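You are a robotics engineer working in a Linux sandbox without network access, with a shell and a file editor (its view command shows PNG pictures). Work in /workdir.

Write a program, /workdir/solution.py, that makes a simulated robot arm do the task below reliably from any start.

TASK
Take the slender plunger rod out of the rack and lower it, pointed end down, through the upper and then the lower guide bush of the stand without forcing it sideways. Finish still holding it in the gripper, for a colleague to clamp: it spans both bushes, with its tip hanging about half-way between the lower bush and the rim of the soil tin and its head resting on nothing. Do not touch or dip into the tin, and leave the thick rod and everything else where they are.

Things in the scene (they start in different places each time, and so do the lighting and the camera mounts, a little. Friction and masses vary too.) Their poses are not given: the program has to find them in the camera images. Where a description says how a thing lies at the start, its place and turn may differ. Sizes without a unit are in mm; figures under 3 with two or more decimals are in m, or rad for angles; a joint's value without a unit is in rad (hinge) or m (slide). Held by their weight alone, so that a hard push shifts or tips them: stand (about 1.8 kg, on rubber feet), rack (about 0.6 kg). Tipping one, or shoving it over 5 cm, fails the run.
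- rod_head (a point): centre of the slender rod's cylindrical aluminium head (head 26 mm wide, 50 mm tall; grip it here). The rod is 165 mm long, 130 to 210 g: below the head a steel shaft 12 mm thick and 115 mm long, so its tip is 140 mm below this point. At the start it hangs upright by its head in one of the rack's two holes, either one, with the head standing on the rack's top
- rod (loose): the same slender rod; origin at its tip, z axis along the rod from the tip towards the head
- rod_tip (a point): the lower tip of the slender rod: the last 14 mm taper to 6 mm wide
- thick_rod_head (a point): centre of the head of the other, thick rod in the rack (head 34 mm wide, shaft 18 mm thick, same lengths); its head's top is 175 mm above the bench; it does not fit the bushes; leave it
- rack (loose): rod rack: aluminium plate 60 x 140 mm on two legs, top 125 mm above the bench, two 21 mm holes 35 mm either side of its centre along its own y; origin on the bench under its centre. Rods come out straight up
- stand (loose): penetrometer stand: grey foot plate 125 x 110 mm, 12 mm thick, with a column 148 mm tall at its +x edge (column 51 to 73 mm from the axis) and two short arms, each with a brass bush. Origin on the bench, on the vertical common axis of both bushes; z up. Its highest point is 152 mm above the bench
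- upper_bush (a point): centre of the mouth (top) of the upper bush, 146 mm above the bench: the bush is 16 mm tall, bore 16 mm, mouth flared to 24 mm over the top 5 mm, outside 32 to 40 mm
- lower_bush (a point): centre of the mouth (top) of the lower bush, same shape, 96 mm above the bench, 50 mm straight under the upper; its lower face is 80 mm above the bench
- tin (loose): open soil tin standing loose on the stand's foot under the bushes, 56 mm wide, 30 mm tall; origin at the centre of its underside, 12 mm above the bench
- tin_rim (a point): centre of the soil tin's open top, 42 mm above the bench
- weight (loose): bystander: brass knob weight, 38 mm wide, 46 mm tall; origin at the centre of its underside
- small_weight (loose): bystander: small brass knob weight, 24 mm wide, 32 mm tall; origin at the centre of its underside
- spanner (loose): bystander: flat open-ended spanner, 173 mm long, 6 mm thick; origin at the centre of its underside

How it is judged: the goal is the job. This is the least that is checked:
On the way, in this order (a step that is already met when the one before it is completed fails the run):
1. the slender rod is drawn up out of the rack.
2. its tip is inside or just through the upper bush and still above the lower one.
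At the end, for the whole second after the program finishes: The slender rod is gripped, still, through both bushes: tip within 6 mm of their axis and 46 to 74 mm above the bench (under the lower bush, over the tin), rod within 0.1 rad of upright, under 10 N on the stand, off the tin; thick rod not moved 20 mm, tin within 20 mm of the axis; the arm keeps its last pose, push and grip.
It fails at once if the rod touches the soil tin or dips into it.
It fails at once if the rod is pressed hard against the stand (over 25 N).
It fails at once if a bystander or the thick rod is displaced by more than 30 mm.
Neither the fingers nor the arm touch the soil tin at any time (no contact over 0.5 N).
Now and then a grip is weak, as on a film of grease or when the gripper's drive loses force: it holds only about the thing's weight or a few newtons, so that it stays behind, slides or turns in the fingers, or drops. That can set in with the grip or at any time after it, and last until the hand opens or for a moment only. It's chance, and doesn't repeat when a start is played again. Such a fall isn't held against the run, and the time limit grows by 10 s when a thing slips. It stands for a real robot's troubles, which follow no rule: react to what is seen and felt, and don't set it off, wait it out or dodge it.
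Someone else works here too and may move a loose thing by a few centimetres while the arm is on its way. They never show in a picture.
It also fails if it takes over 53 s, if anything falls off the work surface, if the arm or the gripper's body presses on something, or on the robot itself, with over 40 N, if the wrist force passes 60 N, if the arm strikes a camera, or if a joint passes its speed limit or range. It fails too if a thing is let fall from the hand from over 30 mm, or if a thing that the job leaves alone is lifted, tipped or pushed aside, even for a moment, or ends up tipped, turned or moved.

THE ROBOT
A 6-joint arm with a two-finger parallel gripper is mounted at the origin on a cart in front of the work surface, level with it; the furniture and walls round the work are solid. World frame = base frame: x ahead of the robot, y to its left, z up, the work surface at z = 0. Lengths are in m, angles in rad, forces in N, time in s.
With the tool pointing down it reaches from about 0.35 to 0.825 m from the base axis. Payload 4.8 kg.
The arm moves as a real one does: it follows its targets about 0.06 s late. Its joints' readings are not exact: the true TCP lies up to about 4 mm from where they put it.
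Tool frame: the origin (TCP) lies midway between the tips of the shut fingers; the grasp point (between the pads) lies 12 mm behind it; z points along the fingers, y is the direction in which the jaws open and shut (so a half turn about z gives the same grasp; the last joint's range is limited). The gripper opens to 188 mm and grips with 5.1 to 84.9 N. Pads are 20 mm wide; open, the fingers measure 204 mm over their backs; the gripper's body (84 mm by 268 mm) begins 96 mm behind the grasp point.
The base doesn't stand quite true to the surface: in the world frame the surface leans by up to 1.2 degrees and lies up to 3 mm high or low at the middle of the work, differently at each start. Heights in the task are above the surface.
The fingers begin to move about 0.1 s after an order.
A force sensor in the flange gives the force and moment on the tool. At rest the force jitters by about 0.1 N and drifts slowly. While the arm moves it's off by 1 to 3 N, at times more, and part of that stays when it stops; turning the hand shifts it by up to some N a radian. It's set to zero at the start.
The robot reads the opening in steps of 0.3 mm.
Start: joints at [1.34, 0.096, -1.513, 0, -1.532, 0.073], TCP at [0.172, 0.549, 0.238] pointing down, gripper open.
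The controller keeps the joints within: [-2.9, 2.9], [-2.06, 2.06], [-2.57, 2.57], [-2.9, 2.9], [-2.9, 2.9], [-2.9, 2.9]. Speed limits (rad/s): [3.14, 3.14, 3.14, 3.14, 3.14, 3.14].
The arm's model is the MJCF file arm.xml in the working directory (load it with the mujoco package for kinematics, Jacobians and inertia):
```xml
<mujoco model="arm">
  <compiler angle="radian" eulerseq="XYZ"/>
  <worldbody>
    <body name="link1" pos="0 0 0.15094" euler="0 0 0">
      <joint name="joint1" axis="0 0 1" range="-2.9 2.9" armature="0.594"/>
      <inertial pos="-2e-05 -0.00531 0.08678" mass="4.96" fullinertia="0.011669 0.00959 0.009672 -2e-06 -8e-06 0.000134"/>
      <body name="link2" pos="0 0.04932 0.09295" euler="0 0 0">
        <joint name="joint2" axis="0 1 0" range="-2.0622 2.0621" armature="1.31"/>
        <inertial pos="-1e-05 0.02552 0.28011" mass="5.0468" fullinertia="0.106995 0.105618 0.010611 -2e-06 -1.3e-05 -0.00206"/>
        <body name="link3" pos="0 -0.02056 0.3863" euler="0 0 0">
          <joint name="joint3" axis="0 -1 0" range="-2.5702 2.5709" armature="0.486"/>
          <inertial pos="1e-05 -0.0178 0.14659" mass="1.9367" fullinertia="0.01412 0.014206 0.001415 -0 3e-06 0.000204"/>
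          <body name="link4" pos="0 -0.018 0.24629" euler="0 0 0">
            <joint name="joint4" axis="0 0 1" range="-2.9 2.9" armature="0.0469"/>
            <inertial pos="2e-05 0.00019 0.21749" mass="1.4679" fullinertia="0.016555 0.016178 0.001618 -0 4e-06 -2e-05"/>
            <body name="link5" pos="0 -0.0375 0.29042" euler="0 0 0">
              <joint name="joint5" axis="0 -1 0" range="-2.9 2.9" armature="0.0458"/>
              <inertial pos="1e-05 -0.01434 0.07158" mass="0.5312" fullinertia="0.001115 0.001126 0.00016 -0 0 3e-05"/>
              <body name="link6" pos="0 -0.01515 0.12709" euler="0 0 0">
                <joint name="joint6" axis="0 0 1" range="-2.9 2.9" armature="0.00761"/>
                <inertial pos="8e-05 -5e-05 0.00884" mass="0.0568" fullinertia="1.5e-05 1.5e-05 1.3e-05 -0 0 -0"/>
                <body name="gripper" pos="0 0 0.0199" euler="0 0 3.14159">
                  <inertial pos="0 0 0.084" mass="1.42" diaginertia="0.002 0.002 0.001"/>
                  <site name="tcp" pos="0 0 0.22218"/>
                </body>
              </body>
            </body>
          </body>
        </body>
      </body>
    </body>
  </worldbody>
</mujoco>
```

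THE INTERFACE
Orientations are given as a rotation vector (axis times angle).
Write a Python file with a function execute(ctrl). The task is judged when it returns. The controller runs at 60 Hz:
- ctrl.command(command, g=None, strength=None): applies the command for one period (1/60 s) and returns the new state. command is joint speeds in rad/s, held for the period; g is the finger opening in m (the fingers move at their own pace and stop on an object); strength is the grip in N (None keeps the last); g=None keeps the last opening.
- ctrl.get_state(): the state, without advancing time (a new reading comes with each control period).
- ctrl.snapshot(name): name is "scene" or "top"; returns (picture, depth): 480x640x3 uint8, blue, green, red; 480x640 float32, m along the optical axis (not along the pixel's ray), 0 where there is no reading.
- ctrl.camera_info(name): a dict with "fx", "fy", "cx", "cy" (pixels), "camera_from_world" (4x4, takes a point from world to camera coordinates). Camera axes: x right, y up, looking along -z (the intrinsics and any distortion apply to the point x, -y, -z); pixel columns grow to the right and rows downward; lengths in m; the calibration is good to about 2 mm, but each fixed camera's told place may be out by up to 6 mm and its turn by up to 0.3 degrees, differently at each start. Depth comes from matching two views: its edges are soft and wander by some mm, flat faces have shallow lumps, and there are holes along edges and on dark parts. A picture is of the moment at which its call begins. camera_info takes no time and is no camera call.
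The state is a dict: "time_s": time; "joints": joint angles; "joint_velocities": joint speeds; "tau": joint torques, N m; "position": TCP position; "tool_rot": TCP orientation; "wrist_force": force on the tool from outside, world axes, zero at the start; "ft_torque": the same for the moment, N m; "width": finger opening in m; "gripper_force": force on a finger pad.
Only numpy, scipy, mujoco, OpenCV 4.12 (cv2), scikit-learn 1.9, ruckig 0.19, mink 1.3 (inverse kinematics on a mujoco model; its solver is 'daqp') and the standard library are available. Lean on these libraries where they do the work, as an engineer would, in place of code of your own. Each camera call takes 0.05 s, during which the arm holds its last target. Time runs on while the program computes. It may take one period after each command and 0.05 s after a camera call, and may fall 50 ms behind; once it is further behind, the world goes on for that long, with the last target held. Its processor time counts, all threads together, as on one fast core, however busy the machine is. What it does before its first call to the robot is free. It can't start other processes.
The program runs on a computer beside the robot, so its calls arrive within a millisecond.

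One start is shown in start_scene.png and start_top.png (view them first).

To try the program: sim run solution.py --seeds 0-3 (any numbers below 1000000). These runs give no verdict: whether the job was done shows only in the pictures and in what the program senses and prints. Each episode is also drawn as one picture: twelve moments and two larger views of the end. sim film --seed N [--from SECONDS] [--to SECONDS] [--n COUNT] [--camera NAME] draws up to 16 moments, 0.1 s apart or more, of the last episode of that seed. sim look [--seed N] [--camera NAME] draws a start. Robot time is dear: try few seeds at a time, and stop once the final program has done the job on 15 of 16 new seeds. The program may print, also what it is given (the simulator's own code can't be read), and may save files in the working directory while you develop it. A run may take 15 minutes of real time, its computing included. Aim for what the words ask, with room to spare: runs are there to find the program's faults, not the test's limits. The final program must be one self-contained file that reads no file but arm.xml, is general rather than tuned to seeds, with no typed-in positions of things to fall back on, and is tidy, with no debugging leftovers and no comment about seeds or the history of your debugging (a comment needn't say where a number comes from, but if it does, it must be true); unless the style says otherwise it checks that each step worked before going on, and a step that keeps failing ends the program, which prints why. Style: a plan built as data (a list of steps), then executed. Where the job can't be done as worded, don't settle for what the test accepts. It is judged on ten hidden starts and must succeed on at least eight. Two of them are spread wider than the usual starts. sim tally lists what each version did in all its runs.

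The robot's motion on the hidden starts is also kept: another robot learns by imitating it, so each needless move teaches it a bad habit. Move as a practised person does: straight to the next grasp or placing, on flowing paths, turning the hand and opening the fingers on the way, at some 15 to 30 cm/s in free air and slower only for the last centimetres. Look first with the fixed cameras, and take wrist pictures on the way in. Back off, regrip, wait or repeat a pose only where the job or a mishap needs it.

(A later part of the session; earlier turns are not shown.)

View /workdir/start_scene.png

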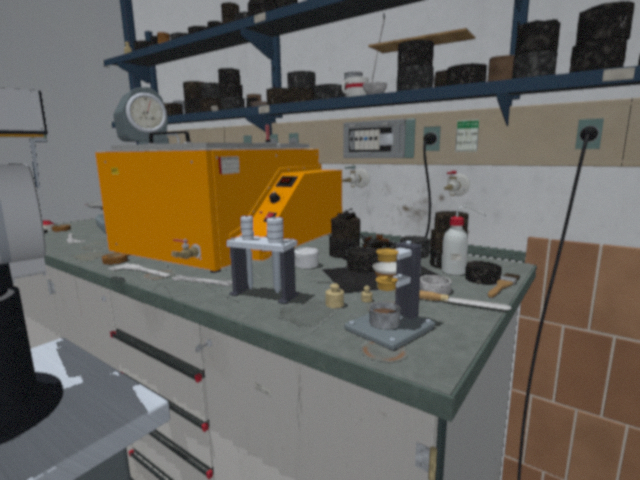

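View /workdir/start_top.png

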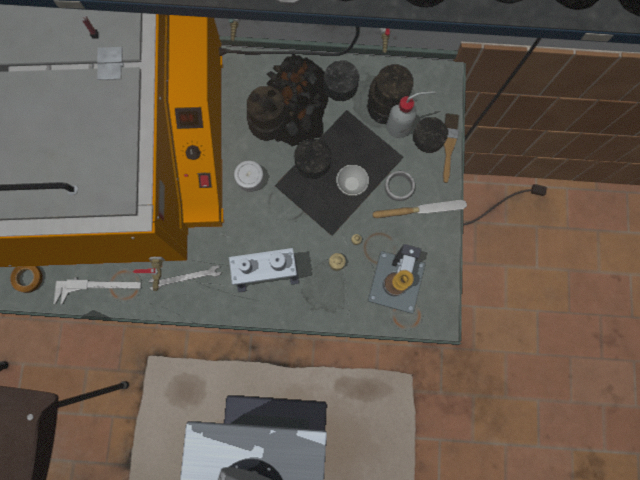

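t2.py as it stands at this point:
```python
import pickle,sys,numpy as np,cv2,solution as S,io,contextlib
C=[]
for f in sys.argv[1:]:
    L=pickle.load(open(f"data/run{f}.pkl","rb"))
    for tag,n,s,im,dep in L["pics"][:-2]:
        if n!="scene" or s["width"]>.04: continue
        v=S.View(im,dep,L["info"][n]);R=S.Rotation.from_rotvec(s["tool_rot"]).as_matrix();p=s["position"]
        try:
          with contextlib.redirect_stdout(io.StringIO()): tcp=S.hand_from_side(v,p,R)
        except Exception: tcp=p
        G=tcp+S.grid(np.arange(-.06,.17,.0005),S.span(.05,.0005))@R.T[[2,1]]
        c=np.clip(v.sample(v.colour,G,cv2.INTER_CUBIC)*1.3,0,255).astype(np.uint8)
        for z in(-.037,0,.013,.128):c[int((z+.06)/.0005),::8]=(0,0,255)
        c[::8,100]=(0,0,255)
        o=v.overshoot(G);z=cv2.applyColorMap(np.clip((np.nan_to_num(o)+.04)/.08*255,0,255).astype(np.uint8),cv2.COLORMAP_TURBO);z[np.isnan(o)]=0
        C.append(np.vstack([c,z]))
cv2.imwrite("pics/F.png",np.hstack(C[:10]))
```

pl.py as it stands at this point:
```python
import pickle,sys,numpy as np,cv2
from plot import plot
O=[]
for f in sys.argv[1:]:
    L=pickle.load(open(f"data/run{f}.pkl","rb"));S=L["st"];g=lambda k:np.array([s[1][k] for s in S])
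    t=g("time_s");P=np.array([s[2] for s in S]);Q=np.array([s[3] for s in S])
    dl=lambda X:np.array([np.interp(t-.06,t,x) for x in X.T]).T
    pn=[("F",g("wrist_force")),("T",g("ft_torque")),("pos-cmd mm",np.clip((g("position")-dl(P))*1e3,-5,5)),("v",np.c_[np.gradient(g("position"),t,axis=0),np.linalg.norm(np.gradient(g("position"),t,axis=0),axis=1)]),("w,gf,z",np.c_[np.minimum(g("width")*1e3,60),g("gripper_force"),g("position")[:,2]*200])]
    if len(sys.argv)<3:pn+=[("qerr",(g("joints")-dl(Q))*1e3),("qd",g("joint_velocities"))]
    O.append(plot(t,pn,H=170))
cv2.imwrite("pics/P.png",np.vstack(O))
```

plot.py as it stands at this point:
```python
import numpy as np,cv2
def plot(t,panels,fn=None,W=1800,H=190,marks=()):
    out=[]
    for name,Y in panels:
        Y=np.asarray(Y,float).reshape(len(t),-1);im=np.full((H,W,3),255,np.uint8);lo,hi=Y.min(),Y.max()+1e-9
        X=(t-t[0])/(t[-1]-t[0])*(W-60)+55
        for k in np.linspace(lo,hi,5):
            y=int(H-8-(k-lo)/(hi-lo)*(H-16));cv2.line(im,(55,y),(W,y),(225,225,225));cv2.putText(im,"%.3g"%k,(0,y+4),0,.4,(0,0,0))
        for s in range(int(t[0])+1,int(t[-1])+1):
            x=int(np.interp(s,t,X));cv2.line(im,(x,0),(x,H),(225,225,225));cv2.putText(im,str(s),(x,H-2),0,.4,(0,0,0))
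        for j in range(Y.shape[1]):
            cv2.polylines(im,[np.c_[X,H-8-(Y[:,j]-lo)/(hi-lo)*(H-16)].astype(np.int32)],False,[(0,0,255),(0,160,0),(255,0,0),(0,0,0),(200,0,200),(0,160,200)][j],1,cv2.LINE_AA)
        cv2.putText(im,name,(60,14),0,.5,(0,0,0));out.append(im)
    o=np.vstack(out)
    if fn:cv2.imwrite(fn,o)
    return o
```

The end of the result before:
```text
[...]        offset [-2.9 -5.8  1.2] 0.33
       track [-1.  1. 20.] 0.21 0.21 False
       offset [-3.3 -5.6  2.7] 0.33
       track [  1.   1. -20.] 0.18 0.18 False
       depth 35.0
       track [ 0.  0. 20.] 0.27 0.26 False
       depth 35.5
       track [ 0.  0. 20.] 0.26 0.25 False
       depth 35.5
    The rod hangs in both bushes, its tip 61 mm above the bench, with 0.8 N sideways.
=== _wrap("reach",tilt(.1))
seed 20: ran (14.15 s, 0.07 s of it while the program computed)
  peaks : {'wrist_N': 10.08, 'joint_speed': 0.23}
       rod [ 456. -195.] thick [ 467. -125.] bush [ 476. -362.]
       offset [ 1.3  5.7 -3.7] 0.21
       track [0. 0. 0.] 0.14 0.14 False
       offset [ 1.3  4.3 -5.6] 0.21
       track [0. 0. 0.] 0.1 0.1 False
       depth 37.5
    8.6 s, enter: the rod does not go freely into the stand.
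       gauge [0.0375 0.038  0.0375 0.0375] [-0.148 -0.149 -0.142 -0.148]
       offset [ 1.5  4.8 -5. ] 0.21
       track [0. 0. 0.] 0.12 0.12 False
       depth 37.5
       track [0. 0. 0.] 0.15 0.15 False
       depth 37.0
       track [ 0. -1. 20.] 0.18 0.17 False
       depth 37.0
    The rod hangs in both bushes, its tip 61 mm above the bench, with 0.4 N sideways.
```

```bash
cd /workdir; python t2.py 19 18; python pl.py 19
```

View /workdir/pics/F.png

View /workdir/pics/P.png

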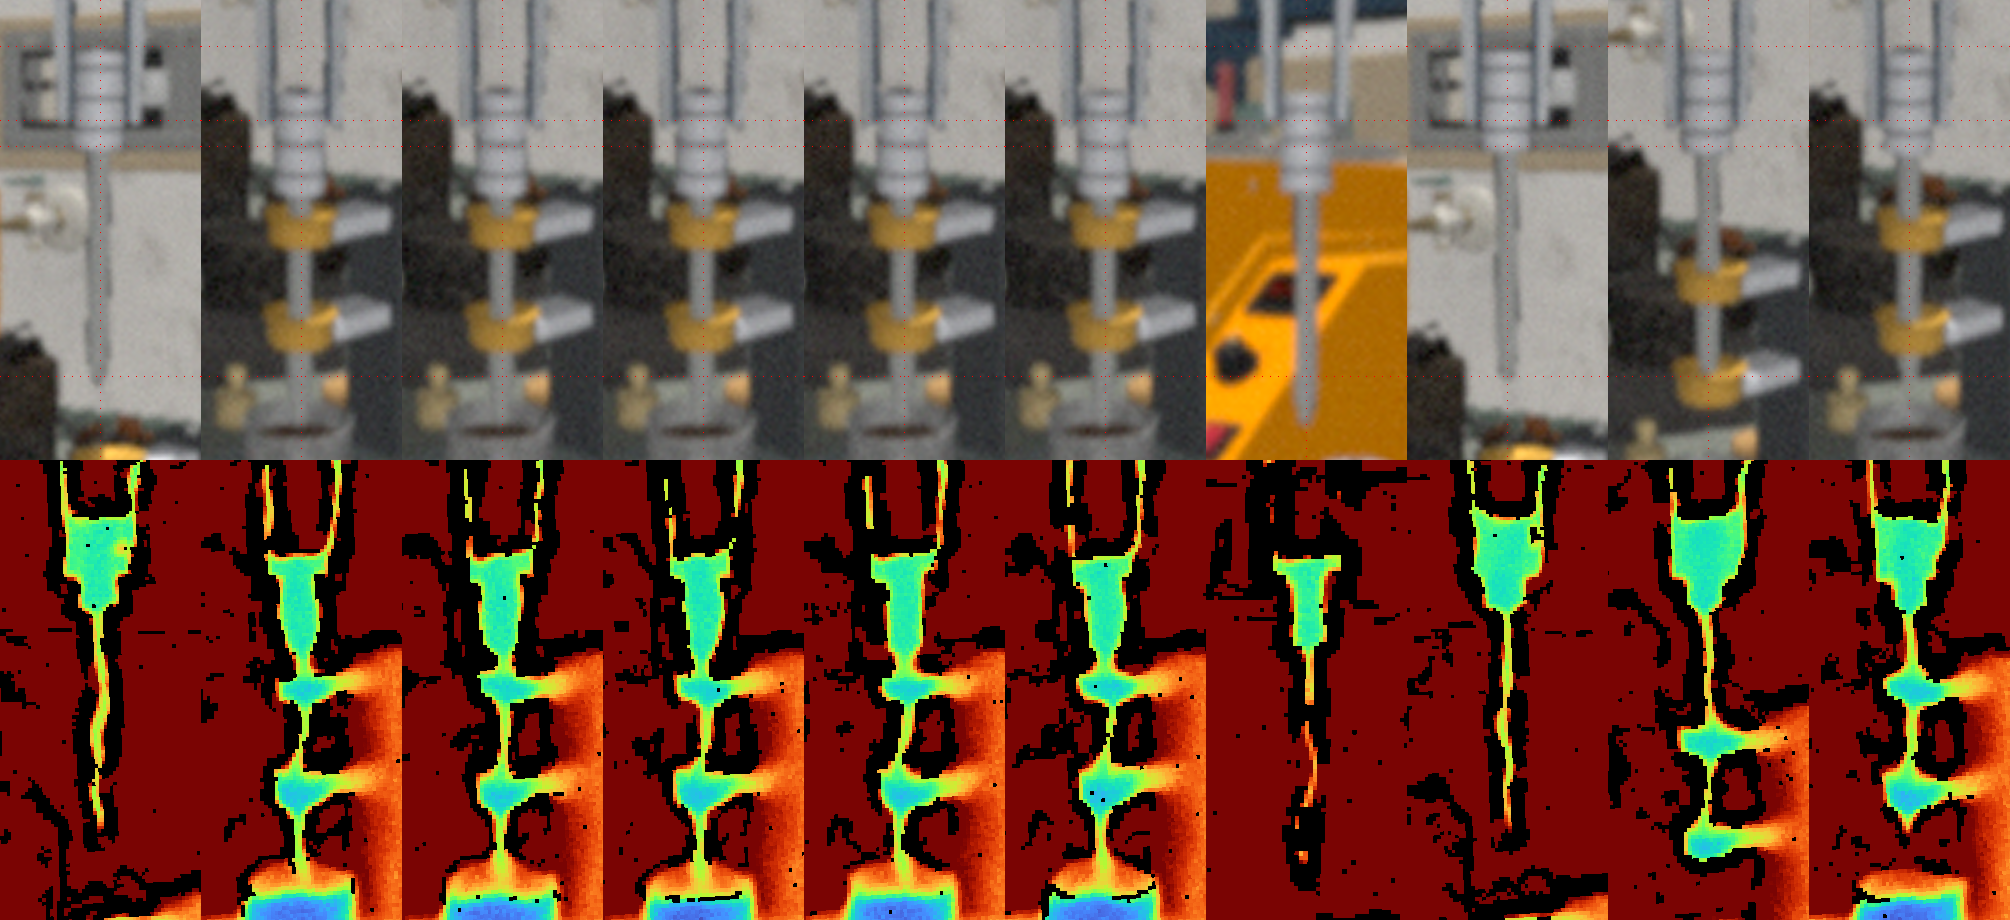

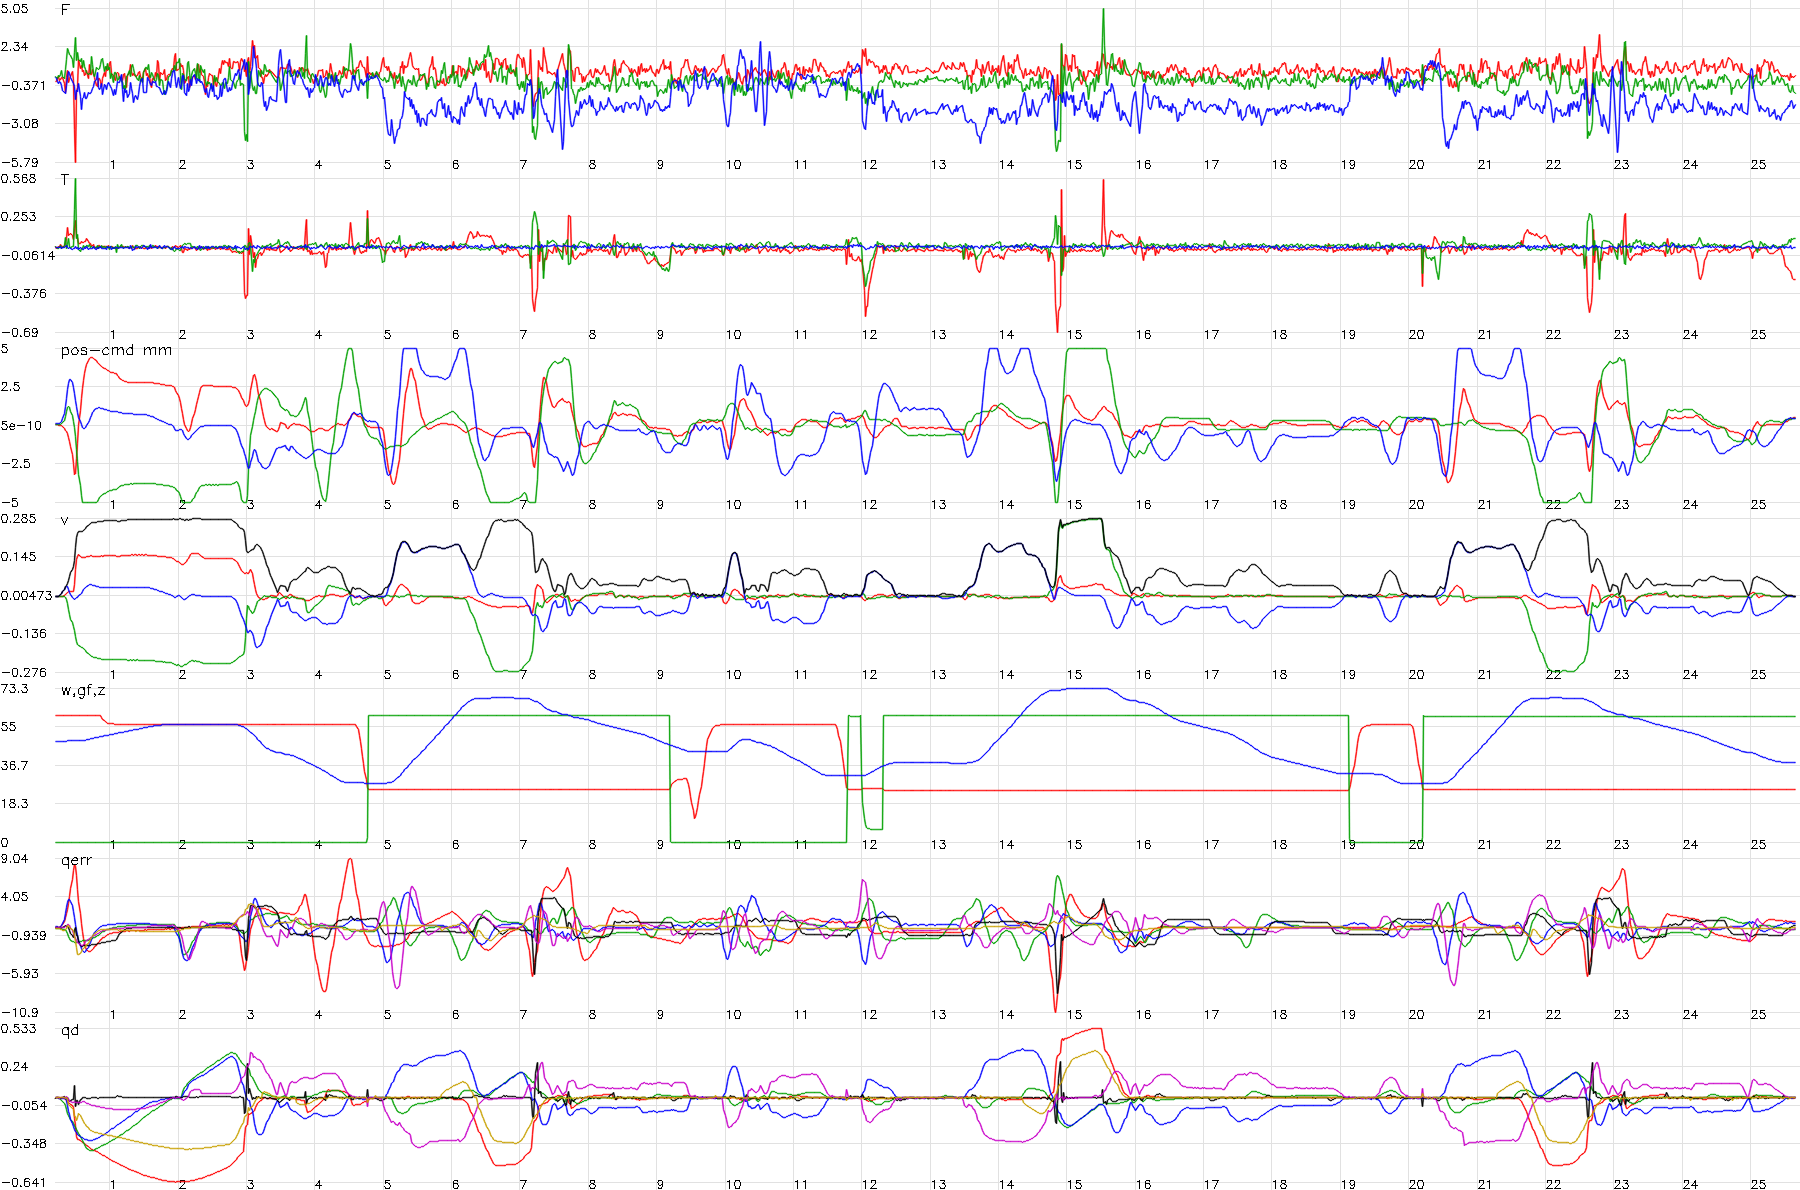

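```bash
cd /workdir; cat > t11.py <<'E'
import pickle,sys,numpy as np,cv2
from plot import plot
O=[]
for f in sys.argv[1:]:
    L=pickle.load(open(f"data/run{f}.pkl","rb"));S=L["st"];g=lambda k:np.array([s[1][k] for s in S])
    t=g("time_s");Q=np.array([s[3] for s in S]);C=Q[0]+np.cumsum([s[0] for s in S],0)/60;k=np.argmax(g("gripper_force")>30);m=slice(k-110,k+60)
    O.append(plot(t[m],[(f+" J1 ref,cmd,meas; grip at %.2f"%t[k],(np.c_[Q[m,0],C[m,0],g("joints")[m,0]]-Q[k,0]).clip(-.02,.02)*1e3)],H=200,W=900))
cv2.imwrite("pics/P.png",np.vstack([np.hstack(O[i:i+2]) for i in range(0,len(O),2)]))
E
python t11.py 19 18 20 17 16 15 14 13 12 11 9 8
```

View /workdir/pics/P.png

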